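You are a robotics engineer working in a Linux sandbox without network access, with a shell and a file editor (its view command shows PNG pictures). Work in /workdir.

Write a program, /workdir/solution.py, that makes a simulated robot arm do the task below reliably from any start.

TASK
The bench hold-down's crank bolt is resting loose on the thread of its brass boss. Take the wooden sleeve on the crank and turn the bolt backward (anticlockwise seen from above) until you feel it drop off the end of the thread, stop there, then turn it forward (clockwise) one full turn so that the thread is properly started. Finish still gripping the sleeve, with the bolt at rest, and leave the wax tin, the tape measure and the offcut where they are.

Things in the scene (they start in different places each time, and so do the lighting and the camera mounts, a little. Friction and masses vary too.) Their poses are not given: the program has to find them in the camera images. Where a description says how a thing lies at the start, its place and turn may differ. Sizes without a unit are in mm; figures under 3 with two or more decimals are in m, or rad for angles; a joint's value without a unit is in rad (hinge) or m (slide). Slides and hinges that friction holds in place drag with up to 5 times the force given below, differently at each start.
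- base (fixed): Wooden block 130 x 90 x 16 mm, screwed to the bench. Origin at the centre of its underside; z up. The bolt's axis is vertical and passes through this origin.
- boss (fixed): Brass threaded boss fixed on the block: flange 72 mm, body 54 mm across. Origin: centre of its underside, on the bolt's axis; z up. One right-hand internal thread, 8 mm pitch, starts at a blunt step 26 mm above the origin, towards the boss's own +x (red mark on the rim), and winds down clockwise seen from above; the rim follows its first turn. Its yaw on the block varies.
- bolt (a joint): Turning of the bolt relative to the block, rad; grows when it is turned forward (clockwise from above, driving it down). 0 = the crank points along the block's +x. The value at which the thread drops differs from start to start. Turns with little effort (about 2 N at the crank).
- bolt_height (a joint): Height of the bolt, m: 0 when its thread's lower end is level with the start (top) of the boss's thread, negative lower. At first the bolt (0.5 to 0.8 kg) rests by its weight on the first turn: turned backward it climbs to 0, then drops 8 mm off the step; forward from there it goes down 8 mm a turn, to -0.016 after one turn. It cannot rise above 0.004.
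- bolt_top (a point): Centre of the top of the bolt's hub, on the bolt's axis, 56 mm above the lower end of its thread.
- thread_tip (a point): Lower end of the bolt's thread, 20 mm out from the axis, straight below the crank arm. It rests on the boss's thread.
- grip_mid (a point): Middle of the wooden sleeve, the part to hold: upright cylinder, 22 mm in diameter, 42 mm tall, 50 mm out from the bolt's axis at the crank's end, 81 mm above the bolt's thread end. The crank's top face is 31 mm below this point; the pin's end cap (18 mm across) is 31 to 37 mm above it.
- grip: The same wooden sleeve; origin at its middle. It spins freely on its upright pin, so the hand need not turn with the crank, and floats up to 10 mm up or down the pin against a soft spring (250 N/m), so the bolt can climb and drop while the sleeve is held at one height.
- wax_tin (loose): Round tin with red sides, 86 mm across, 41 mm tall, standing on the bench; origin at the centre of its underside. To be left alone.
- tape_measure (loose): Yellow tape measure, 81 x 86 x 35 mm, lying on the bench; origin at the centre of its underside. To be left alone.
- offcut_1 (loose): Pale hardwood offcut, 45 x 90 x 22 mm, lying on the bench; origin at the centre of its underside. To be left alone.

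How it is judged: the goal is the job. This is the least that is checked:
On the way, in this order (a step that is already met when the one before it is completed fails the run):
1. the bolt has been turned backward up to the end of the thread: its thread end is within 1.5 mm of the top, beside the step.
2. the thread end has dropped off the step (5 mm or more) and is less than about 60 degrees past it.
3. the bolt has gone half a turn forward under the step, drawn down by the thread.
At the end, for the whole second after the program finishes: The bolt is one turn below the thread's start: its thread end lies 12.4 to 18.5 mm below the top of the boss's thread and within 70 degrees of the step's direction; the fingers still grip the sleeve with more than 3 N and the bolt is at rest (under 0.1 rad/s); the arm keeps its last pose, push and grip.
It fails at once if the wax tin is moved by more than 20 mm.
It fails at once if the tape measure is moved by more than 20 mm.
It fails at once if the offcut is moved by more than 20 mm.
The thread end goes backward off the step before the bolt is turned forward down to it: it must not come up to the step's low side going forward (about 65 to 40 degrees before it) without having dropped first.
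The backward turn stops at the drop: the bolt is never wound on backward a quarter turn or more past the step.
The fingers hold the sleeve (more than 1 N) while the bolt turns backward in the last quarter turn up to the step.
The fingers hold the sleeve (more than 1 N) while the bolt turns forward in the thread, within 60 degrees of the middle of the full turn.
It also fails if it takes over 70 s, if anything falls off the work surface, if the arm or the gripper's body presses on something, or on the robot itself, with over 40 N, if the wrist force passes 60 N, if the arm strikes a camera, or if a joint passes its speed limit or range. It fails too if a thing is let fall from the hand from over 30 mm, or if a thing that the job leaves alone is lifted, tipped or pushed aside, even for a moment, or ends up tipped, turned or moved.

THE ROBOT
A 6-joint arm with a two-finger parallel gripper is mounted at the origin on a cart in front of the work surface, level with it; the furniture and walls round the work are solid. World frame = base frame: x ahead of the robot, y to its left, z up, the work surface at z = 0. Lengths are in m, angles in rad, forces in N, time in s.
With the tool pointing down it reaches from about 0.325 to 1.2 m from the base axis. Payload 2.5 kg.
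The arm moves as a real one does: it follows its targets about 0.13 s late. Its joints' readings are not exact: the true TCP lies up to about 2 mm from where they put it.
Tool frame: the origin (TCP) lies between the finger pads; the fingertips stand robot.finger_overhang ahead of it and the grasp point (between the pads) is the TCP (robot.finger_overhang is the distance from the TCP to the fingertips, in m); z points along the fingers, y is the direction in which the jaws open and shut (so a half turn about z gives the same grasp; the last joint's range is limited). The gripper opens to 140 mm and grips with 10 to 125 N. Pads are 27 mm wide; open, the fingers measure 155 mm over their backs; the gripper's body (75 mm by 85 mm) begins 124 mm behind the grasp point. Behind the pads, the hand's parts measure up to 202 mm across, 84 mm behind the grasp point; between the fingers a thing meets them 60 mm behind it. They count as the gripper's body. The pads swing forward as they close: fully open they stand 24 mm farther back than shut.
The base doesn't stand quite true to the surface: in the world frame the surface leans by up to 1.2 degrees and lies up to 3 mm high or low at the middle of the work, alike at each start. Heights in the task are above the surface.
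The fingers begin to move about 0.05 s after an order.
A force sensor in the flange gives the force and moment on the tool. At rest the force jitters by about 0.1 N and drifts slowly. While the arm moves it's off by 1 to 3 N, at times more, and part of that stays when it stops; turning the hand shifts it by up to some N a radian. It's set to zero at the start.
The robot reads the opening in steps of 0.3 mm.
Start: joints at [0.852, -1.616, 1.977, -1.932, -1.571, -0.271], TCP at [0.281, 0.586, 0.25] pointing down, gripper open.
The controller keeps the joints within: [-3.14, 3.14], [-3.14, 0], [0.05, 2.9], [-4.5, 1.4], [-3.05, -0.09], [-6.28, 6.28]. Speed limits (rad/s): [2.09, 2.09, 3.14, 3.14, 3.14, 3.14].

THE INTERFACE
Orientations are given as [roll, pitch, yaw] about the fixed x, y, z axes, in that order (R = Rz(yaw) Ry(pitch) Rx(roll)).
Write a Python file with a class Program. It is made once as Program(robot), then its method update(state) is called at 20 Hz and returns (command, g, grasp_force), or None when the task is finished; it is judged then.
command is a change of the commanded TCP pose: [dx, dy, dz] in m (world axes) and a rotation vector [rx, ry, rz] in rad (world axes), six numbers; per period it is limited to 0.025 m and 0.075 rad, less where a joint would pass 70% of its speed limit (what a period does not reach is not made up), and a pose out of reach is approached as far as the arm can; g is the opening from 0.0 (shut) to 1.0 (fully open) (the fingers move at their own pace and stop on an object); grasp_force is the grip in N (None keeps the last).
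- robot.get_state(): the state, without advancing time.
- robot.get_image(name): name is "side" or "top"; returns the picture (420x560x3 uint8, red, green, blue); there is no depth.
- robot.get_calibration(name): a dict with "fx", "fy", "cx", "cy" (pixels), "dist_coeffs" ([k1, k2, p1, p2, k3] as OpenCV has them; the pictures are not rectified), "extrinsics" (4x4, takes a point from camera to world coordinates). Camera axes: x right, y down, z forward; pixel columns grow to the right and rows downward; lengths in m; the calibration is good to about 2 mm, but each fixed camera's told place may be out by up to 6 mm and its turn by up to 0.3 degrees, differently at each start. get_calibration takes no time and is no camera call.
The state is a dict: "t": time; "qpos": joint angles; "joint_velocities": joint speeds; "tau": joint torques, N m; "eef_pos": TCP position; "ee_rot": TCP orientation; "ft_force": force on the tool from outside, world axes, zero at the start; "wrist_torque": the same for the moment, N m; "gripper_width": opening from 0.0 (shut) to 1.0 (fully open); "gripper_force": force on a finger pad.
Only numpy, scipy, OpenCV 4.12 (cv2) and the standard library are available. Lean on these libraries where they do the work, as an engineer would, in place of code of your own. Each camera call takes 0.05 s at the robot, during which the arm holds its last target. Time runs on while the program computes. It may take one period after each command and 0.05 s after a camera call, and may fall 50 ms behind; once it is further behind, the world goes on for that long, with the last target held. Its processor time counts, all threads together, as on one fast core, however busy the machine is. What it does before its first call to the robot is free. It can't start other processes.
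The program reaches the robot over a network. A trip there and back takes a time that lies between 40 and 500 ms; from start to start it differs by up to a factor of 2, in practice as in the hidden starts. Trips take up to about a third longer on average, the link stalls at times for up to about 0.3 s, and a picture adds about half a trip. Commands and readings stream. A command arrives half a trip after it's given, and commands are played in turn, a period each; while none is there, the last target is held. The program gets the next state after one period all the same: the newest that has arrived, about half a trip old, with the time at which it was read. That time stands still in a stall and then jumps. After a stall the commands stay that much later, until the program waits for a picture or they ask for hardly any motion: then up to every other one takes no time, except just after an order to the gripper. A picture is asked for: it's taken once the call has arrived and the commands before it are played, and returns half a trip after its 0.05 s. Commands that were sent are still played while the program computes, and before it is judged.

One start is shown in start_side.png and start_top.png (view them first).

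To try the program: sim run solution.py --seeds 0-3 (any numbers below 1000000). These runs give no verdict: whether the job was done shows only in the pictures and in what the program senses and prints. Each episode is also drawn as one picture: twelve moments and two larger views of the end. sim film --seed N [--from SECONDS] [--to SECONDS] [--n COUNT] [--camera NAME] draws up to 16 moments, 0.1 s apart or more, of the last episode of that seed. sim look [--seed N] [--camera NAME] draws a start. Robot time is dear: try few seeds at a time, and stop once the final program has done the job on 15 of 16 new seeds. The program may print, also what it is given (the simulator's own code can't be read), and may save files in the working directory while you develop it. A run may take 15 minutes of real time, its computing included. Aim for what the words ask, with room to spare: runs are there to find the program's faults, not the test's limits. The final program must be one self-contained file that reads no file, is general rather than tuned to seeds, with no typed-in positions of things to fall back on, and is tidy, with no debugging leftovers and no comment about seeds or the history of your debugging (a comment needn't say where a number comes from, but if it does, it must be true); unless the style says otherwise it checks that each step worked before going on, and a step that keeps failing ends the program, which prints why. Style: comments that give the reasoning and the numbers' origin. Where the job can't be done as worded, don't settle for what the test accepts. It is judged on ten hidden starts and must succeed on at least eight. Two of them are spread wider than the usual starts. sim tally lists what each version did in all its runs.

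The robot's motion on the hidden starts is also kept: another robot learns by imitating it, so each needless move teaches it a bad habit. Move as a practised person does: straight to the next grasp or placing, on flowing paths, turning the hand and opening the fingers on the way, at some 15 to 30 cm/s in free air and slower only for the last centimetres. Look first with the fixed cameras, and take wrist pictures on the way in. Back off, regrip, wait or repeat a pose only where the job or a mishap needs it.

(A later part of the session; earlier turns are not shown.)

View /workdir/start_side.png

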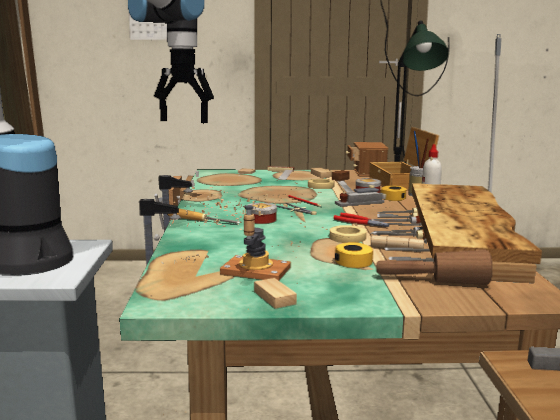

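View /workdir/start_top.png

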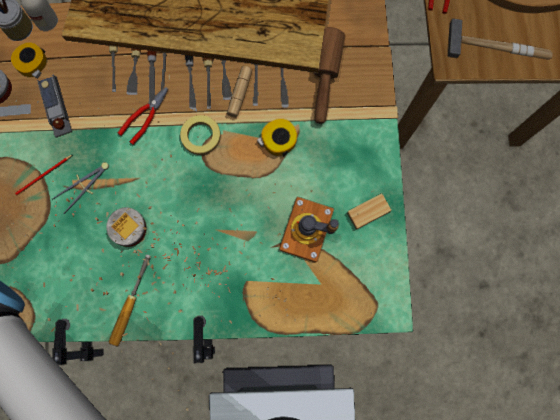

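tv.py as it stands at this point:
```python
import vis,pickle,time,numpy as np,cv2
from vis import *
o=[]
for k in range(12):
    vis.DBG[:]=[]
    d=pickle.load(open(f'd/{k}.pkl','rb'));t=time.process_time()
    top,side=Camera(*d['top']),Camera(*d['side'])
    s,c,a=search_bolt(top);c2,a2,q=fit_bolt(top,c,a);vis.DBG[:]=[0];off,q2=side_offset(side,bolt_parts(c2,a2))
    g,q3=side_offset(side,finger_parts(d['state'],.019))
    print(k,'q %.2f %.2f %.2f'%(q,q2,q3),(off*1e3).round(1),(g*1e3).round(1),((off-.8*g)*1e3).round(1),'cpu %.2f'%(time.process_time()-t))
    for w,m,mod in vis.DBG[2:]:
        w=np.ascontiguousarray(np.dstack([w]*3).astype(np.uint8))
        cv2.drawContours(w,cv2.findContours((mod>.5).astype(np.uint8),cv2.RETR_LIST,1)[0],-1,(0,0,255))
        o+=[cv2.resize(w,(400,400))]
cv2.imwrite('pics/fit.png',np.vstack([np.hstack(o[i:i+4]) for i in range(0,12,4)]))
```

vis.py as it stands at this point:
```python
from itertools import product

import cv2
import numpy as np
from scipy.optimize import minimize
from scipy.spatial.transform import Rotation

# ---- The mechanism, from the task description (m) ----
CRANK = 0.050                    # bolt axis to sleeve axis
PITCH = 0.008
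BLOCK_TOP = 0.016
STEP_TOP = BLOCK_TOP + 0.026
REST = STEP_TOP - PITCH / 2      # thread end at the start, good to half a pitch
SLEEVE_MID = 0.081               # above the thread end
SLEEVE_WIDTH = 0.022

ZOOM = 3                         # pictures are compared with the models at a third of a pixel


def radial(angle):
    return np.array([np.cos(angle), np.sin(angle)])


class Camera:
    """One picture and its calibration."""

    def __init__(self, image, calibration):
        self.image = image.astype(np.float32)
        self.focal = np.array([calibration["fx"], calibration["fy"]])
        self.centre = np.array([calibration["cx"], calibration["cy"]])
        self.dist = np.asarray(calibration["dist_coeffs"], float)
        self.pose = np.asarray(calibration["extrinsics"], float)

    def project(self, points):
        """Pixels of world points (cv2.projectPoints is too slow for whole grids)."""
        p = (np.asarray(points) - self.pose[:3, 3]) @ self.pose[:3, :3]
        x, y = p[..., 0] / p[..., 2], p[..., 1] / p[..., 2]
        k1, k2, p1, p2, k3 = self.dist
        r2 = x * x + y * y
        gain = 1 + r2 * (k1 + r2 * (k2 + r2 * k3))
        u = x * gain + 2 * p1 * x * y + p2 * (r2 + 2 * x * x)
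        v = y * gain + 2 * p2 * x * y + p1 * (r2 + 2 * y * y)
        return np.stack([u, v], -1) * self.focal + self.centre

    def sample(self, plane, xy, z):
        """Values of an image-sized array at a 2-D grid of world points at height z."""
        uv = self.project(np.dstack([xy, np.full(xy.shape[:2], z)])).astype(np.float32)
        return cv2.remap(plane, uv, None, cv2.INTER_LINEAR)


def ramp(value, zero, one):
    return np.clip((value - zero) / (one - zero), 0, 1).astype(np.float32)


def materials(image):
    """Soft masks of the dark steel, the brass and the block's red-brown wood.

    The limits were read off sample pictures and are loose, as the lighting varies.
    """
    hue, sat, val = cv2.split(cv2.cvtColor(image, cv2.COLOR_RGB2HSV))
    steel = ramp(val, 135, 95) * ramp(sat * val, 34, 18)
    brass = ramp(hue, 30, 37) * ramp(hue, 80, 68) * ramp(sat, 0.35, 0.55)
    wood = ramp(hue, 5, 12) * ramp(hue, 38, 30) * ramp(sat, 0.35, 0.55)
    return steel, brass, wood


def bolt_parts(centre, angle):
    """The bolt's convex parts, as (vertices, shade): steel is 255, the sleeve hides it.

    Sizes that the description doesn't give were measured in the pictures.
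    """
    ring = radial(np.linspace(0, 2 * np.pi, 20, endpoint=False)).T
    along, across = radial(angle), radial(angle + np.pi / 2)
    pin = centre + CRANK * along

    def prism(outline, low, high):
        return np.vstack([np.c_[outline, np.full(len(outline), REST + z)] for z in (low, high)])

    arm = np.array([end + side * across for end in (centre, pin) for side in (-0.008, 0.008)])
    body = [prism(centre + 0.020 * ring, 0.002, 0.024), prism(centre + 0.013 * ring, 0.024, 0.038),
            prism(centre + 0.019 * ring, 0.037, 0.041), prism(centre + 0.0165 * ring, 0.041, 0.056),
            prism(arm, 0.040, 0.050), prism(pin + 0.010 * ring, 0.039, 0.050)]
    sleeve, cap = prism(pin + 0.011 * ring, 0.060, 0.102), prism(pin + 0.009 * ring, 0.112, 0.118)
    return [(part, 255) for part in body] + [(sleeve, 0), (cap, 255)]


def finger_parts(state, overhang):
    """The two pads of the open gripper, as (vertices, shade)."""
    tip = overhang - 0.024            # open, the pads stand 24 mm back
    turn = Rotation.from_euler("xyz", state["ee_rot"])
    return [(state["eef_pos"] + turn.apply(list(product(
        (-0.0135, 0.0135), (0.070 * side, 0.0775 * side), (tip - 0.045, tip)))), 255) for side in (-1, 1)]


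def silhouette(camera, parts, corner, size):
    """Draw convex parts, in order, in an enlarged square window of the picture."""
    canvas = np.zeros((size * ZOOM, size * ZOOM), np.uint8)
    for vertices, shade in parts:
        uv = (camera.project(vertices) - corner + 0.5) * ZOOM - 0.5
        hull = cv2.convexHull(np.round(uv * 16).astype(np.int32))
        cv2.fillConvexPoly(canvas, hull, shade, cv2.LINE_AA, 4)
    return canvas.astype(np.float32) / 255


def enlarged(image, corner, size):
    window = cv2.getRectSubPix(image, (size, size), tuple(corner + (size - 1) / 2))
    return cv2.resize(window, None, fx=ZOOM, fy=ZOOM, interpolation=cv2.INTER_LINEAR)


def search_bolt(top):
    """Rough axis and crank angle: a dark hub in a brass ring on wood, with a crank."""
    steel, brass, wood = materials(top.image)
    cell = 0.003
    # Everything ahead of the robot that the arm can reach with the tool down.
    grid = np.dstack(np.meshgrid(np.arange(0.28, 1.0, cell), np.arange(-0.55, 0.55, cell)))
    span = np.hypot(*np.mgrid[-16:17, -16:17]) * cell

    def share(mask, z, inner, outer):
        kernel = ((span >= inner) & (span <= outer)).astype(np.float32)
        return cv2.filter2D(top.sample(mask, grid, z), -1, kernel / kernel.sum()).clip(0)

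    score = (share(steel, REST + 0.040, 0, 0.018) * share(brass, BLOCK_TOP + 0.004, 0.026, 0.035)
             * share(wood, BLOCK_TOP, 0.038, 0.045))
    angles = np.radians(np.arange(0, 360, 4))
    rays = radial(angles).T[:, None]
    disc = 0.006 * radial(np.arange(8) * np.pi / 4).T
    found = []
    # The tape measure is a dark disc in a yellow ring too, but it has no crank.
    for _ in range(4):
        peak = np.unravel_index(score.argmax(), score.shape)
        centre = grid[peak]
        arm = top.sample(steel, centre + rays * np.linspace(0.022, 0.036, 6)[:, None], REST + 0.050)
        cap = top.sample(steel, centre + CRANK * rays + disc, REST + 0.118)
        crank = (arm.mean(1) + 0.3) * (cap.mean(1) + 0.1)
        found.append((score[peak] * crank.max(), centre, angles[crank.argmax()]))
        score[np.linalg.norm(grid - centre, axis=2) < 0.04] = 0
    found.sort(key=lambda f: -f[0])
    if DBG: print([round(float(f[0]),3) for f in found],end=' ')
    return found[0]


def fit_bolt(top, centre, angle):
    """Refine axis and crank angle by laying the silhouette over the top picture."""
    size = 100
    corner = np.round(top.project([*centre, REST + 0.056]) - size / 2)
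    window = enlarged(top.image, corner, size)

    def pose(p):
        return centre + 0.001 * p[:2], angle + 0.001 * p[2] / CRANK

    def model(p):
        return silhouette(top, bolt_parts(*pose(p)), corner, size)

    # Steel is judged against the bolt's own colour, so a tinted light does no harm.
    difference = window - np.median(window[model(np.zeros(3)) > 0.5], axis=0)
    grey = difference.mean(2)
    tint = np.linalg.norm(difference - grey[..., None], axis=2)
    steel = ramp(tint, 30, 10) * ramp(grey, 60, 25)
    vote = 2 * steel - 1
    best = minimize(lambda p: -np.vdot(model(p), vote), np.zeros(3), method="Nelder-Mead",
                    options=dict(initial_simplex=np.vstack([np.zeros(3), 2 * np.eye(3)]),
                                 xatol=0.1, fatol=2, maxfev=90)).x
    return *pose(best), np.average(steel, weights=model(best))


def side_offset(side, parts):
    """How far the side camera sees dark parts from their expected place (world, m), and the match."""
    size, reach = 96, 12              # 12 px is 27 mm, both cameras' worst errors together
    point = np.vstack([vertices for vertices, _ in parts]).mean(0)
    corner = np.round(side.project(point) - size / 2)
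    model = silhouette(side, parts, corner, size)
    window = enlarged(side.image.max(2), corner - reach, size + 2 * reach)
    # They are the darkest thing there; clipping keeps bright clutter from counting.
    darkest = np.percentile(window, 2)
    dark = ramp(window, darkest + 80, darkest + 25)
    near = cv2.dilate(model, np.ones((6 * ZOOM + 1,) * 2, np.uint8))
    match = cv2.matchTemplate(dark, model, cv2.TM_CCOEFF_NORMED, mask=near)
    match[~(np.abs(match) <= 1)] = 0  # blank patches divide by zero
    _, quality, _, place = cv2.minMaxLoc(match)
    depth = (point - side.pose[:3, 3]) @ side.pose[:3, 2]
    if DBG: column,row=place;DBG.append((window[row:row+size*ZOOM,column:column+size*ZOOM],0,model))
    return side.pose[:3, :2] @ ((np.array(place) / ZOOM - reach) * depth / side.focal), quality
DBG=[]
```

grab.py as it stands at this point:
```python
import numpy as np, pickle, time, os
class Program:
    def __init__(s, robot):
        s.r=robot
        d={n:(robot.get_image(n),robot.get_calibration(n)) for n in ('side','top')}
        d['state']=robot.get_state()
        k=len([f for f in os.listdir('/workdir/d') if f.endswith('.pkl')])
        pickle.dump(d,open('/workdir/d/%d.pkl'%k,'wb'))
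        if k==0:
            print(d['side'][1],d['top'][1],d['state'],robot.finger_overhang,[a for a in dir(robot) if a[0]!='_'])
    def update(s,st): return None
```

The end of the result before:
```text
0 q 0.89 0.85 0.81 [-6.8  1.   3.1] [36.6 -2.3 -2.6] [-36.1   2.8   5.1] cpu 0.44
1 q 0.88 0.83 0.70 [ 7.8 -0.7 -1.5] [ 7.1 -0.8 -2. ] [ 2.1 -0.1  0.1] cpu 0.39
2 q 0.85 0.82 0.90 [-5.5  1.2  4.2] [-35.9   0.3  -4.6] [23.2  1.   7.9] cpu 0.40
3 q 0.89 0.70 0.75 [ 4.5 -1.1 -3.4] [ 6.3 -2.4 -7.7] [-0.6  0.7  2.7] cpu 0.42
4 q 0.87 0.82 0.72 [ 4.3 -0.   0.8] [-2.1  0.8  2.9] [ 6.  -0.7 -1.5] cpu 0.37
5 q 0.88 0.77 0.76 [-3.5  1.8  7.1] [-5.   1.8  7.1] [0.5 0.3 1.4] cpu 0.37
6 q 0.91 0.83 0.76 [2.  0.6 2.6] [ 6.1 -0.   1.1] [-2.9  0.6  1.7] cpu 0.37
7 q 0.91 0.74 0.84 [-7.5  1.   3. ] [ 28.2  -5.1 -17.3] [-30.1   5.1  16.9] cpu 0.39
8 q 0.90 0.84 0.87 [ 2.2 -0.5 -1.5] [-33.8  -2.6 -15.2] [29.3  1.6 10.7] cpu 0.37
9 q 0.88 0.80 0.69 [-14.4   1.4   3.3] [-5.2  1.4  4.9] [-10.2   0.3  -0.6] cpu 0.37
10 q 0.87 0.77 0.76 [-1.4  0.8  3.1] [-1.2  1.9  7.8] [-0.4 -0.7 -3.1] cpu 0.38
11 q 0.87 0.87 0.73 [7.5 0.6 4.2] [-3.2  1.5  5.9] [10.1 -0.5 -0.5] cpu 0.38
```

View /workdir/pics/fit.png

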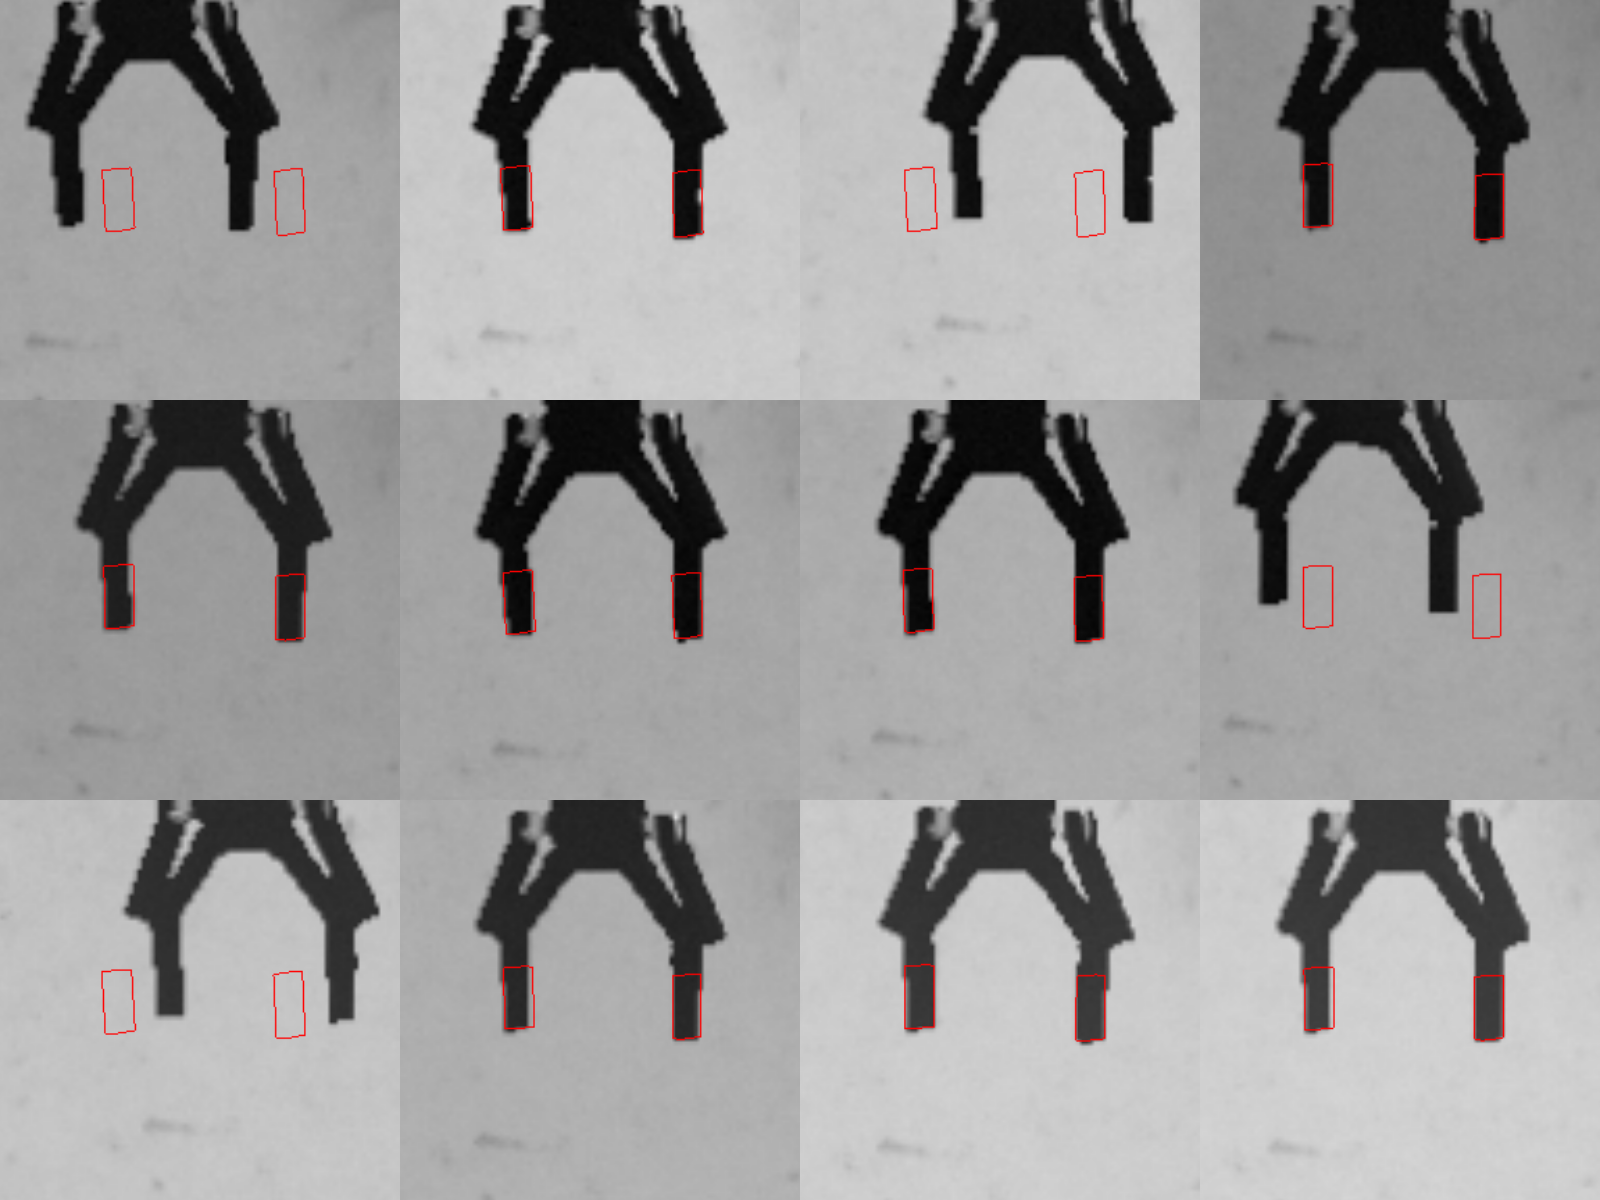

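```bash
cd /workdir; python3 - <<'E'
s=open('vis.py').read()
s=s.replace('''    match = cv2.matchTemplate(dark, model, cv2.TM_CCOEFF_NORMED, mask=near)
    match[~(np.abs(match) <= 1)] = 0  # blank patches divide by zero
''','''    match = 1 - cv2.matchTemplate(dark, model, cv2.TM_SQDIFF, mask=np.ceil(near)) / model.sum()
''')
open('vis.py','w').write(s)
E
python3 tv.py
cat > mot.py <<'E'

PERIOD = 0.05
import pickle, os
def smooth(x):
    x = np.clip(x, 0, 1)
    return x * x * (3 - 2 * x)

def approach_path(start, goal):
    above = goal + [0, 0, 0.055]
    corner = goal + [0, 0, 0.110]
    lead = corner + (start - corner) * min(1, 0.12 / np.linalg.norm(start - corner))
    s = np.linspace(0, 1, 40)[:, None]
    points = np.vstack([start, (1 - s) ** 2 * lead + 2 * s * (1 - s) * corner + s ** 2 * above, goal])
    along = np.r_[0, np.cumsum(np.linalg.norm(np.diff(points, axis=0), axis=1))]
    done, speed = 0.0, 0.0
    while done < along[-1]:
        left = along[-1] - done
        speed = min(speed + 0.6 * PERIOD, 0.28, np.sqrt(2 * 0.18 * left), 0.015 + 2.5 * left)
        done = min(done + speed * PERIOD, along[-1])
        yield np.array([np.interp(done, along, p) for p in points.T]), done / along[-1]

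class Program:
    def __init__(self, robot):
        self.robot = robot
        self.steps = self.job()
        self.log=[]; self.ph=0; self.centre=np.zeros(2); self.angle=0
    def update(self, state):
        self.state = state
        r = next(self.steps, None)
        self.log.append(np.r_[state['t'],self.ph,state['eef_pos'],state['ft_force'],state['wrist_torque'],state['gripper_width'],state['gripper_force'],self.target,self.centre,self.angle])
        if r is None:
            np.save('/workdir/d/log%d.npy'%len([f for f in os.listdir('/workdir/d') if f.startswith('log')]),np.array(self.log))
        return r
    def move(self, target, spin=(0,0,0)):
        d = target - self.target; self.target = target
        return np.r_[d, spin], self.opening, self.force
    def job(self):
        r=self.robot
        top, side = (Camera(r.get_image(n), r.get_calibration(n)) for n in ('top','side'))
        s,c,a=search_bolt(top);c,a,q=fit_bolt(top,c,a)
        off,q2=side_offset(side,bolt_parts(c,a)); g,q3=side_offset(side,finger_parts(self.state,r.finger_overhang))
        off-=.8*g
        c=c+.85*off[:2]
        print(c,np.degrees(a),off)
        goal=np.r_[c+CRANK*radial(a),REST+SLEEVE_MID+.004+.5*off[2]]
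        self.target=self.state['eef_pos'].copy(); self.opening=.064/.14; self.force=15
        rv=(Rotation.from_euler('xyz',[np.pi,0,0])*Rotation.from_euler('xyz',self.state['ee_rot']).inv()).as_rotvec()
        last=0
        for p,f in approach_path(self.target,goal):
            w=smooth(f/.8); yield self.move(p,rv*(w-last)); last=w
        self.ph=1
        for i in range(6): yield self.move(self.target)
        bias=self.state['ft_force'].copy()
        self.opening=0; self.ph=2
        for i in range(36):
            f=self.state['ft_force']-bias
            if i==24:self.force=40
            yield self.move(self.target+[0,np.clip(.0003*f[1],-.01,.01)*PERIOD,0])
        self.ph=3
        self.centre=self.target[:2]-CRANK*radial(a); self.angle=a; z=self.target[2]; w=0
        hist=[]; drop=False
        def step(w):
            u=self.state['eef_pos'][:2]-self.centre;u/=np.linalg.norm(u)
            fr=(self.state['ft_force']-bias)[:2]@u
            self.centre=self.centre+u*np.clip(.0004*fr,-.01,.01)*PERIOD
            self.angle+=w*PERIOD
            return self.move(np.r_[self.centre+CRANK*radial(self.angle),z])
        while self.angle<a+5.2:
            w=min(w+.1,.7); yield step(w)
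            hist.append(self.state['ft_force'][2])
            if len(hist)>20 and np.median(hist[-14:-7])-np.median(hist[-5:])>1.3: print('drop',self.state['t'],np.degrees(self.angle-a));break
        self.ph=4
        while w>0: w=max(0,w-.2); yield step(w)
        for i in range(10): yield step(0)
        self.ph=5
        end=self.angle-2*np.pi-.35
        while self.angle>end+1e-3:
            w=min(w+.1,1.2,np.sqrt(2*1.5*(self.angle-end)),(self.angle-end)/PERIOD); z-=w*PERIOD*.010/6.6; yield step(-w)
        self.ph=6
        for i in range(15): yield step(0)
E
cat vis.py mot.py > exp.py; sim run exp.py --seeds 0-2
cat > pl.py <<'E'
import numpy as np,cv2,sys
def panel(t,ys,names,ph,W=900,H=170):
    im=np.full((H,W,3),255,np.uint8);lo=min(y.min() for y in ys);hi=max(y.max() for y in ys)+1e-6
    X=lambda t_:(40+(t_-t[0])/(t[-1]-t[0])*(W-45));Y=lambda y:H-12-(y-lo)/(hi-lo)*(H-20)
    st=10**np.floor(np.log10((hi-lo)/2)); st*= 2 if (hi-lo)/st>10 else 1
    for v in np.arange(np.ceil(lo/st)*st,hi,st):
        cv2.line(im,(40,int(Y(v))),(W,int(Y(v))),(225,)*3);cv2.putText(im,'%g'%round(v,3),(0,int(Y(v))+4),0,.35,(0,0,0))
    for v in range(int(t[0])+1,int(t[-1])+1):cv2.putText(im,str(v),(int(X(v))-3,H-1),0,.35,(0,0,0))
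    for i in np.nonzero(np.diff(ph))[0]:cv2.line(im,(int(X(t[i+1])),0),(int(X(t[i+1])),H),(150,)*3)
    for i,(y,n,c) in enumerate(zip(ys,names,[(0,0,220),(0,150,0),(220,0,0)])):
        cv2.polylines(im,[np.c_[X(t),Y(y)].astype(np.int32)],False,c,1,cv2.LINE_AA);cv2.putText(im,n,(50+70*i,12),0,.45,c)
    return im
if __name__=='__main__':
  o=[]
  for k in sys.argv[1:]:
    L=np.load(f'd/log{k}.npy');L=L[max(0,np.argmax(L[:,1]>0)-15):];t=L[:,0];ph=L[:,1];i=np.argmax(ph>=3)
    u=L[:,2:4]-L[-1,16:18];u/=np.linalg.norm(u,axis=1)[:,None]
    fr=(L[:,5:7]*u).sum(1);ft=u[:,0]*L[:,6]-u[:,1]*L[:,5]
    c=(L[:,16:18]-L[i,16:18])*1e3*(ph>=3)[:,None]
    o.append(np.vstack([panel(t,[fr,ft],['fr '+k,'ft'],ph),panel(t,[L[:,7]],['fz'],ph),panel(t,[c[:,0],c[:,1],(L[:,4]-L[i,4]).clip(-15,3)*1e3*(ph>=1)],['cx','cy','z'],ph,H=120),panel(t,[L[:,11]*140,L[:,12]],['w','gf'],ph,H=110)]))
  if len(o)%2:o.append(o[0]*0)
  cv2.imwrite('pics/pl.png',np.vstack([np.hstack(o[i:i+2]) for i in range(0,len(o),2)]))
E
python3 pl.py 0 1 2; ls pics
```

View /workdir/pics/pl.png

```text
0 q 0.89 0.85 0.64 [-6.8  1.   3.1] [2.1 0.6 2.9] [-8.5  0.5  0.7] cpu 0.48
1 q 0.88 0.84 0.64 [ 7.8 -0.7 -1.5] [ 7.1 -0.8 -2. ] [ 2.1 -0.1  0.1] cpu 0.46
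2 q 0.85 0.83 0.68 [-5.5  1.2  4.2] [-0.9  1.2  5. ] [-4.8  0.2  0.2] cpu 0.50
3 q 0.89 0.70 0.70 [ 4.5 -1.1 -3.4] [ 6.3 -2.4 -7.7] [-0.6  0.7  2.7] cpu 0.48
4 q 0.87 0.84 0.66 [ 4.3 -0.   0.8] [-2.1  0.6  1.9] [ 6.  -0.5 -0.7] cpu 0.45
5 q 0.88 0.78 0.70 [-4.2  1.6  6.4] [-5.   1.8  7.1] [-0.2  0.2  0.8] cpu 0.38
6 q 0.91 0.83 0.70 [2.  0.6 2.6] [ 6.1 -0.   1.1] [-2.9  0.6  1.7] cpu 0.38
7 q 0.91 0.75 0.73 [-7.5  1.   3. ] [-4.1  0.4  0.9] [-4.2  0.7  2.3] cpu 0.46
8 q 0.90 0.86 0.66 [ 2.2 -0.5 -1.5] [ 5.  -0.8 -2. ] [-1.8  0.1  0.1] cpu 0.46
9 q 0.88 0.81 0.62 [-14.4   1.4   3.3] [-5.2  1.4  4.9] [-10.2   0.3  -0.6] cpu 0.40
10 q 0.87 0.75 0.71 [-1.4  0.8  3.1] [-1.2  1.9  7.8] [-0.4 -0.7 -3.1] cpu 0.48
11 q 0.87 0.89 0.68 [7.5 0.6 4.2] [-3.2  1.5  5.9] [10.1 -0.5 -0.5] cpu 0.47
seed 0: ran (18.62 s, 0.18 s of it while the program computed)
  peaks (forces smoothed over 0.04 s; joint_speed as a share of its limit): {'wrist_N': 7.61, 'joint_speed': 0.24}
  printed:
    [0.60782849 0.0565537 ] 347.57563027623326 [-0.0084611   0.00055004  0.00071321]
    drop 9.6667 128.34254610930486
seed 1: ran (18.89 s, 0.13 s of it while the program computed)
  peaks (forces smoothed over 0.04 s; joint_speed as a share of its limit): {'wrist_N': 34.41, 'joint_speed': 0.25}
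  printed:
    [0.57293893 0.10637341] 315.1129710576934 [ 2.12364327e-03 -5.49081745e-05  5.21450312e-05]
    drop 9.9667 150.40142122184162
seed 2: ran (18.48 s, 0.13 s of it while the program computed)
  peaks (forces smoothed over 0.04 s; joint_speed as a share of its limit): {'wrist_N': 5.56, 'joint_speed': 0.27}
  printed:
    [ 0.60459021 -0.03464362] 276.1963090565744 [-0.00550989  0.00025589  0.00017833]
    drop 9.5083 108.28902327972598
seed 0 drawn, picture: /workdir/pics/film_15_0.png
seed 1 drawn, picture: /workdir/pics/film_15_1.png
seed 2 drawn, picture: /workdir/pics/film_15_2.png
3 run
film_15_0.png
film_15_1.png
film_15_2.png
fit.png
look_1.png
look_2.png
pl.png
sides.png
tops.png
```

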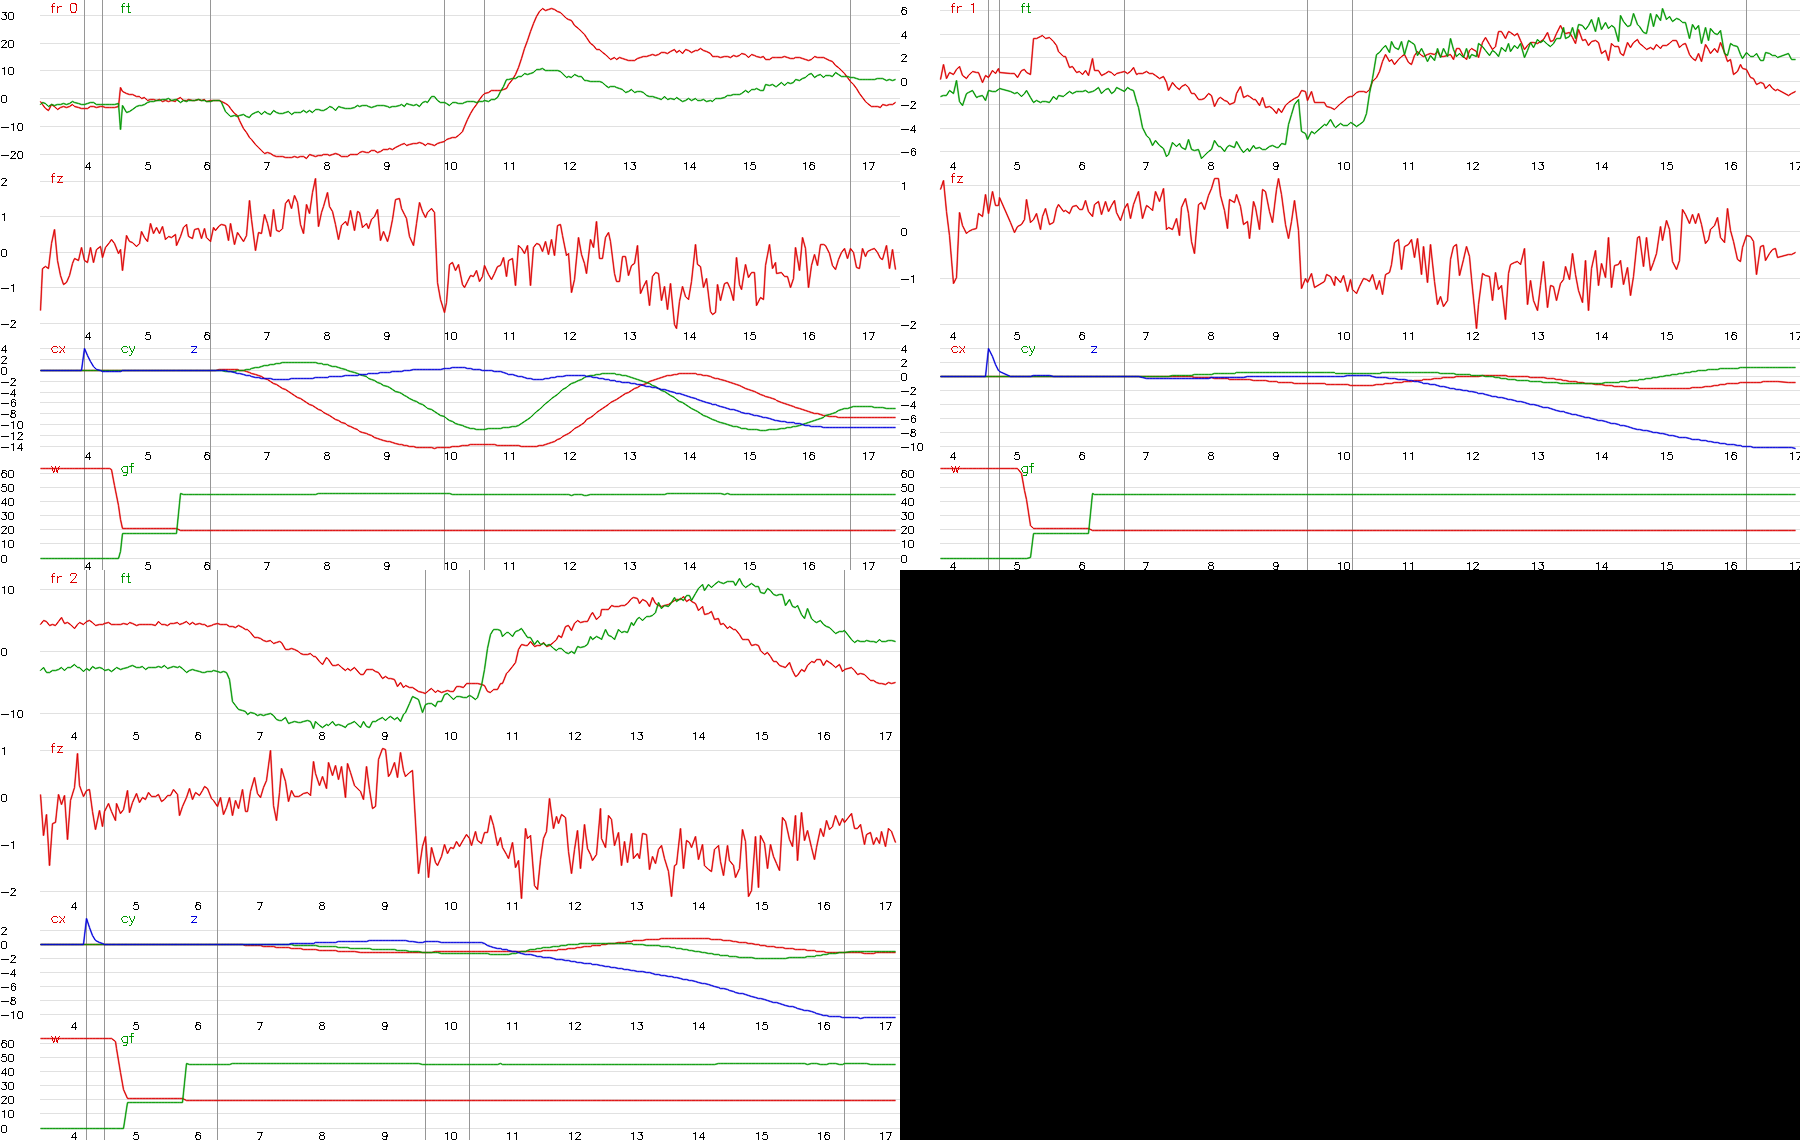

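```bash
cd /workdir; cat > an.py <<'E'
import numpy as np,sys
from scipy.optimize import least_squares
for k in sys.argv[1:]:
    L=np.load(f'd/log{k}.npy');b=L[L[:,1]==1][-1,5:8];M=L[L[:,1]>=3];p=M[:,2:4];F=M[:,5:7]-b[:2]
    def res(x):
        d=p-x[:2];r=np.linalg.norm(d,axis=1);u=d/r[:,None]
        return (r-x[2])*1e3+x[3]*(F*u).sum(1)
    s=least_squares(res,[*M[0,16:18],.05,0]);print(k,(s.x[:2]-M[0,16:18])*1e3,s.x[2:],s.fun.std(),abs(s.fun).max(), 'bias',b, 'dt',np.unique(np.diff(L[:,0]).round(3),return_counts=True))
    print(' res',s.fun[::8].round(1))
    print(' tgt-meas end',(L[-1,13:16]-L[-1,2:5])*1e3,L[-1,5:8]-b)
    i=np.argmax(L[:,1]==2);np.set_printoptions(suppress=True,linewidth=170,precision=2)
    print(np.c_[L[:,0],(L[:,2:5]-L[i,13:16])*1e3,(L[:,14]-L[i,14])*1e3,L[:,5:8]-b,L[:,8:11],L[:,11]*140,L[:,12]][i-7:i+22])
    i=np.argmax(L[:,1]==4);print(L[i-14:i+6,7]);print(L[i-14:i+6,8:11].T)
E
python3 an.py 0 1 2
```

View /workdir/pics/film_15_1.png

```text
0 [-5.26737246 -6.87753611] [0.04992389 0.03691023] 0.07380512060740743 0.18537266608451164 bias [-3.72786092 -0.32241407  0.15197567] dt (array([0.   , 0.017, 0.025, 0.033, 0.042, 0.05 , 0.058, 0.067, 0.075,
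       0.083, 0.092, 0.45 ]), array([  1,   1,   2,  12,  66, 185,  48,  22,   2,   1,   1,   1]))
 res [ 0.1  0.   0.   0.  -0.  -0.  -0.  -0.1 -0.  -0.1 -0.  -0.1 -0.  -0.
 -0.2 -0.1 -0.   0.1  0.1  0.  -0.  -0.2 -0.1  0.   0.1  0.1  0.1  0.1
  0.1]
 tgt-meas end [ 0.35851288 -0.12725621  0.25456216] [-3.05502361 -0.88994006 -0.64100213]
[[  3.9   -0.05   0.01   6.14   0.    -0.5    0.44  -0.     0.     0.01  -0.02  64.02   0.  ]
 [  3.96  -0.04   0.     4.39   0.    -0.28   0.45  -0.39  -0.     0.02  -0.01  64.02   0.  ]
 [  4.01  -0.04   0.     3.09   0.    -0.25   0.78  -0.44  -0.     0.01  -0.02  64.02   0.  ]
 [  4.06  -0.03   0.01   1.96   0.     0.44   0.69  -0.03   0.01   0.02  -0.02  64.02   0.  ]
 [  4.11  -0.05   0.01   1.05   0.     0.71   0.62  -0.43  -0.     0.02  -0.01  64.02   0.  ]
 [  4.16  -0.06   0.     0.46   0.     0.1    0.3   -0.06   0.     0.02  -0.01  64.02   0.  ]
 [  4.22  -0.05   0.     0.16   0.     0.     0.     0.    -0.     0.01  -0.01  64.02   0.  ]
 [  4.25  -0.04   0.01   0.07   0.     0.09   0.12  -0.29   0.     0.01  -0.01  64.02   0.  ]
 [  4.3   -0.03   0.     0.02   0.    -0.18   0.42  -0.02  -0.     0.01  -0.01  64.02   0.  ]
 [  4.37  -0.01   0.     0.01   0.01   0.05   0.15   0.13  -0.     0.02  -0.02  64.02   0.  ]
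 [  4.41  -0.    -0.     0.     0.01  -0.07   0.21   0.23   0.     0.02  -0.02  63.21   0.  ]
 [  4.46   0.     0.     0.     0.01  -0.12   0.12   0.09   0.     0.01  -0.01  51.92   0.  ]
 [  4.52  -0.     0.01  -0.     0.01   0.26   0.32  -0.19  -0.     0.01  -0.01  37.39   0.  ]
 [  4.56   0.07  -0.38   0.07  -0.16   1.15 -11.42  -0.07  -3.6   -0.36  -0.03  27.17   4.8 ]
 [  4.59   0.24  -0.49   0.16  -0.21   4.54  -3.26  -0.66  -0.97  -1.65  -0.03  20.98  17.62]
 [  4.65   0.39  -0.37   0.28  -0.29   2.57  -4.67   0.32  -1.35  -0.87  -0.04  20.98  17.6 ]
 [  4.71   0.4   -0.37   0.29  -0.36   2.53  -4.59   0.15  -1.31  -0.85  -0.04  20.98  17.61]
 [  4.76   0.39  -0.4    0.29  -0.41   2.86  -3.72   0.13  -1.09  -0.87  -0.03  20.98  17.59]
 [  4.82   0.39  -0.43   0.28  -0.45   2.76  -2.43   0.02  -0.84  -0.9   -0.03  20.98  17.55]
 [  4.87   0.39  -0.45   0.28  -0.49   3.01  -2.31   0.08  -0.62  -0.92  -0.03  20.98  17.52]
 [  4.9    0.39  -0.47   0.28  -0.52   2.6   -1.84   0.45  -0.49  -0.93  -0.03  20.98  17.5 ]
 [  4.95   0.39  -0.49   0.27  -0.54   2.88  -1.47   0.26  -0.3   -0.95  -0.03  20.98  17.47]
 [  5.01   0.39  -0.51   0.27  -0.55   2.62  -0.49   0.15  -0.12  -0.97  -0.02  20.98  17.45]
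 [  5.06   0.38  -0.53   0.27  -0.56   3.03  -0.3    0.66  -0.    -0.98  -0.02  20.98  17.43]
 [  5.11   0.39  -0.54   0.27  -0.56   3.12  -0.31   0.38   0.1   -0.98  -0.01  20.98  17.42]
 [  5.15   0.39  -0.55   0.27  -0.56   2.91   0.1    0.54   0.16  -1.    -0.01  20.98  17.41]
 [  5.21   0.38  -0.56   0.26  -0.56   3.07   0.12   0.39   0.23  -1.    -0.01  20.98  17.4 ]
 [  5.26   0.38  -0.56   0.26  -0.56   2.82   0.5    0.58   0.26  -1.02  -0.02  20.98  17.4 ]
 [  5.3    0.38  -0.57   0.26  -0.56   3.09   0.28   0.22   0.27  -1.    -0.02  20.98  17.4 ]]
[ 1.23  1.06  0.96  0.46  0.19  0.83  1.42  1.16  1.    1.13  1.25  1.13 -0.86 -1.34 -1.7  -1.43 -0.33 -0.28 -0.5  -0.33]
[[-5.37 -5.37 -5.3  -5.26 -5.21 -5.18 -5.16 -5.25 -5.28 -5.27 -5.31 -5.28 -4.95 -4.87 -4.6  -4.49 -4.26 -4.09 -3.89 -3.65]
 [-0.22 -0.52 -0.61 -0.82 -1.09 -1.27 -1.44 -1.4  -1.35 -1.39 -1.2  -1.5  -2.13 -2.62 -2.73 -2.79 -3.01 -3.12 -3.19 -3.17]
 [-0.1  -0.1  -0.1  -0.1  -0.1  -0.1  -0.1  -0.1  -0.11 -0.1  -0.1  -0.1  -0.1  -0.09 -0.09 -0.09 -0.09 -0.09 -0.08 -0.08]]
1 [-0.73 -0.01] [0.05 0.02] 0.05319608437762879 0.13279783685471727 bias [-0.53 -0.84  0.73] dt (array([0.  , 0.02, 0.03, 0.03, 0.04, 0.05, 0.06, 0.07, 0.07, 0.15, 0.17, 0.17, 0.57]), array([  6,   1,   3,  23,  71, 127,  71,  22,   3,   1,   1,   1,   1]))
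 res [ 0.1 -0.   0.   0.   0.   0.  -0.  -0.  -0.  -0.1 -0.1 -0.1  0.   0.1  0.  -0.  -0.1 -0.1  0.   0.1  0.1  0.  -0.  -0.   0.   0.1  0.1]
 tgt-meas end [ 0.1  -0.28  0.14] [-0.54  2.58 -1.18]
[[ 4.52 -0.04  0.02  5.47  0.   -0.99  0.16  0.09 -0.   -0.01 -0.01 64.02  0.  ]
 [ 4.57 -0.03  0.02  4.04  0.   -0.2   0.38 -0.33 -0.01 -0.01 -0.01 64.02  0.  ]
 [ 4.62 -0.03  0.01  2.78  0.   -0.24 -0.22  0.13  0.   -0.01 -0.01 64.02  0.  ]
 [ 4.67 -0.03  0.01  1.7   0.   -0.23  0.07 -0.16 -0.01 -0.02 -0.02 64.02  0.  ]
 [ 4.72 -0.05  0.02  0.87  0.   -0.06 -0.34 -0.16  0.01 -0.   -0.01 64.02  0.  ]
 [ 4.73 -0.05  0.02  0.66  0.    0.    0.    0.   -0.   -0.   -0.01 64.02  0.  ]
 [ 4.73 -0.05  0.02  0.66  0.    0.    0.    0.   -0.   -0.   -0.01 64.02  0.  ]
 [ 4.73 -0.05  0.02  0.66  0.    0.    0.    0.   -0.   -0.   -0.01 64.02  0.  ]
 [ 4.91 -0.02  0.01  0.02  0.   -0.27  0.1  -0.53 -0.01 -0.01 -0.01 64.02  0.  ]
 [ 4.96 -0.    0.    0.01  0.   -0.37  0.02 -0.74  0.   -0.   -0.01 64.02  0.  ]
 [ 5.02 -0.    0.01  0.    0.01 -0.37  0.38 -0.61  0.    0.   -0.01 64.02  0.  ]
 [ 5.07  0.   -0.    0.01  0.   -0.65 -0.25 -0.57  0.   -0.01 -0.01 59.99  0.  ]
 [ 5.12  0.    0.    0.   -0.   -0.4  -0.3  -0.47  0.   -0.01 -0.   47.88  0.  ]
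 [ 5.14  0.01  0.    0.   -0.   -0.12 -0.03 -0.02 -0.   -0.02 -0.02 41.69  0.  ]
 [ 5.22  0.    0.    0.    0.   -0.75  0.09 -0.54 -0.01 -0.01 -0.01 22.86  0.12]
 [ 5.26  0.04 -0.23  0.08 -0.05 -0.82 -3.05 -0.47 -0.85  0.21 -0.   20.98 17.48]
 [ 5.31  0.03 -0.23  0.07 -0.09 -0.65 -2.99 -0.35 -0.88  0.12  0.   20.98 17.49]
 [ 5.37  0.03 -0.23  0.07 -0.14 -0.76 -3.14 -0.68 -0.86  0.12  0.   20.98 17.49]
 [ 5.4   0.03 -0.23  0.07 -0.19 -0.71 -3.26 -0.4  -0.86  0.12  0.   20.98 17.49]
 [ 5.44  0.03 -0.23  0.06 -0.23 -0.69 -3.01 -0.23 -0.85  0.12  0.   20.98 17.48]
 [ 5.5   0.03 -0.24  0.06 -0.28 -0.8  -3.11 -0.58 -0.79  0.11 -0.   20.98 17.48]
 [ 5.57  0.03 -0.26  0.05 -0.32 -0.38 -2.68 -0.52 -0.65  0.09 -0.01 20.98 17.46]
 [ 5.62  0.02 -0.27  0.05 -0.35 -0.64 -2.37 -0.22 -0.52  0.07  0.   20.98 17.44]
 [ 5.64  0.03 -0.29  0.05 -0.38 -0.35 -1.82 -0.14 -0.46  0.06 -0.   20.98 17.43]
 [ 5.72  0.02 -0.31  0.04 -0.4  -0.48 -1.4  -0.3  -0.22  0.03 -0.01 20.98 17.39]
 [ 5.75  0.02 -0.32  0.02 -0.42 -0.37 -1.38 -0.27 -0.11 -0.   -0.01 20.98 17.37]
 [ 5.82  0.02 -0.35  0.02 -0.43 -0.18 -0.47 -0.34  0.06 -0.02 -0.01 20.98 17.35]
 [ 5.86  0.02 -0.36  0.01 -0.44 -0.36 -0.52 -0.17  0.13 -0.04 -0.01 20.98 17.34]
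 [ 5.92  0.02 -0.36  0.   -0.44 -0.23 -0.03 -0.16  0.21 -0.06 -0.01 20.98 17.33]]
[ 0.92  0.87  0.43  0.2   0.91  1.17  0.81  0.16 -0.15  0.23  0.68  0.02 -1.22 -1.01 -1.09 -0.91 -1.21 -1.21 -1.21 -1.07]
[[-0.79 -1.07 -0.94 -1.   -1.04 -1.06 -1.07 -0.84 -0.55 -0.37  0.   -0.04 -0.75 -0.84 -0.82 -0.75 -0.86 -0.86 -0.86 -0.77]
 [ 0.7   0.74  0.66  0.63  0.59  0.55  0.49  0.41  0.3   0.23  0.18 -0.02 -0.6  -0.34 -0.32 -0.33 -0.32 -0.32 -0.32 -0.22]
 [ 0.    0.   -0.    0.    0.    0.    0.   -0.   -0.01 -0.01 -0.01 -0.    0.   -0.   -0.   -0.01 -0.01 -0.01 -0.01 -0.01]]
2 [-0.14 -0.79] [0.05 0.03] 0.07679151404744151 0.16482628858728432 bias [ 3.77 -3.52 -0.62] dt (array([0.  , 0.03, 0.03, 0.04, 0.05, 0.06, 0.07, 0.07, 0.1 , 0.12, 0.51]), array([  3,   5,  14,  74, 138,  79,  17,   1,   2,   1,   1]))
 res [ 0.   0.   0.   0.  -0.  -0.  -0.  -0.  -0.1 -0.1 -0.   0.  -0.1 -0.2 -0.1  0.   0.1  0.1  0.  -0.  -0.1 -0.1  0.   0.1  0.1  0.1  0.2  0.2]
 tgt-meas end [ 0.62 -0.04  0.43] [-4.6  -1.66 -0.33]
[[ 4.17 -0.04  0.01  4.97  0.   -0.05 -0.48  0.64 -0.11 -0.14 -0.05 64.02  0.  ]
 [ 4.21 -0.04  0.01  3.81  0.    0.5  -0.1   0.78 -0.11 -0.14 -0.05 64.02  0.  ]
 [ 4.27 -0.03  0.01  2.4   0.    0.56 -0.35  0.79 -0.12 -0.15 -0.05 64.02  0.  ]
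 [ 4.32 -0.03  0.01  1.36  0.    0.41  0.21  0.32 -0.13 -0.14 -0.05 64.02  0.  ]
 [ 4.37 -0.06  0.01  0.63  0.   -0.05  0.04 -0.05 -0.13 -0.13 -0.05 64.02  0.  ]
 [ 4.42 -0.07  0.02  0.25  0.    0.05  0.19  0.34 -0.12 -0.13 -0.05 64.02  0.  ]
 [ 4.47 -0.05  0.01  0.09  0.    0.    0.    0.   -0.12 -0.14 -0.05 64.02  0.  ]
 [ 4.51 -0.03  0.01  0.04  0.    0.17 -0.3   0.32 -0.13 -0.13 -0.05 64.02  0.  ]
 [ 4.57 -0.01  0.01  0.01  0.    0.25 -0.21  0.5  -0.12 -0.13 -0.05 64.02  0.  ]
 [ 4.62 -0.01  0.   -0.   -0.   -0.05 -0.43  0.32 -0.13 -0.13 -0.05 64.02  0.  ]
 [ 4.67 -0.    0.    0.    0.    0.11  0.03  0.14 -0.13 -0.14 -0.05 61.6   0.  ]
 [ 4.7  -0.    0.01  0.    0.01  0.01  0.18  0.49 -0.12 -0.14 -0.05 56.22  0.  ]
 [ 4.77  0.    0.01  0.    0.01 -0.03 -0.19  0.27 -0.13 -0.14 -0.05 39.54  0.  ]
 [ 4.82 -0.    0.   -0.    0.02  0.13 -0.05  0.36 -0.13 -0.14 -0.04 27.17  0.  ]
 [ 4.87 -0.    0.09 -0.    0.03  0.1   0.27  0.77  0.31 -0.18 -0.04 20.98 17.95]
 [ 4.91 -0.    0.09 -0.01  0.04  0.48  0.34  0.29  0.31 -0.16 -0.05 20.98 17.95]
 [ 4.95 -0.    0.1  -0.01  0.05  0.27  0.57  0.52  0.31 -0.16 -0.04 20.98 17.95]
 [ 5.02 -0.    0.1  -0.    0.06 -0.    0.29  0.72  0.3  -0.16 -0.04 20.98 17.95]
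 [ 5.07 -0.    0.11 -0.01  0.07  0.03  0.23  0.51  0.3  -0.16 -0.04 20.98 17.95]
 [ 5.12 -0.    0.12 -0.01  0.07  0.08  0.29  0.63  0.28 -0.16 -0.04 20.98 17.95]
 [ 5.17 -0.01  0.12 -0.01  0.08 -0.05 -0.16  0.58  0.28 -0.16 -0.05 20.98 17.95]
 [ 5.22 -0.    0.13 -0.01  0.08  0.15  0.19  0.73  0.27 -0.16 -0.05 20.98 17.95]
 [ 5.26 -0.    0.14 -0.    0.09  0.14  0.26  0.64  0.28 -0.14 -0.04 20.98 17.95]
 [ 5.32 -0.    0.15 -0.01  0.1  -0.12  0.18  0.65  0.28 -0.15 -0.04 20.98 17.95]
 [ 5.37 -0.01  0.16 -0.01  0.11  0.55  0.3   0.68  0.29 -0.15 -0.04 20.98 17.95]
 [ 5.42 -0.    0.16 -0.01  0.12  0.12  0.19  0.55  0.29 -0.15 -0.04 20.98 17.95]
 [ 5.47 -0.01  0.17 -0.01  0.13  0.13  0.45  0.58  0.28 -0.14 -0.05 20.98 17.95]
 [ 5.52 -0.01  0.18 -0.01  0.13 -0.11  0.15  0.66  0.29 -0.15 -0.04 20.98 17.95]
 [ 5.56 -0.01  0.19 -0.01  0.14  0.27  0.23  0.66  0.29 -0.14 -0.04 20.98 17.95]]
[ 1.06  1.03  0.44  0.52  0.76  0.43  0.97  0.57  0.44  0.54  0.58  0.58 -1.62 -1.04 -0.83 -1.71 -1.07 -1.39 -1.44 -1.26]
[[-0.54 -0.52 -0.45 -0.4  -0.39 -0.43 -0.38 -0.33 -0.31 -0.3  -0.32 -0.32 -0.27  0.02  0.15  0.19  0.35  0.45  0.49  0.5 ]
 [-2.05 -2.2  -2.16 -2.22 -2.25 -2.26 -2.26 -2.09 -1.88 -1.66 -1.36 -1.36 -1.59 -2.2  -2.14 -2.07 -2.15 -2.13 -2.11 -2.06]
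 [-0.04 -0.04 -0.04 -0.05 -0.04 -0.05 -0.04 -0.05 -0.05 -0.04 -0.04 -0.04 -0.05 -0.04 -0.05 -0.05 -0.05 -0.05 -0.05 -0.04]]
```

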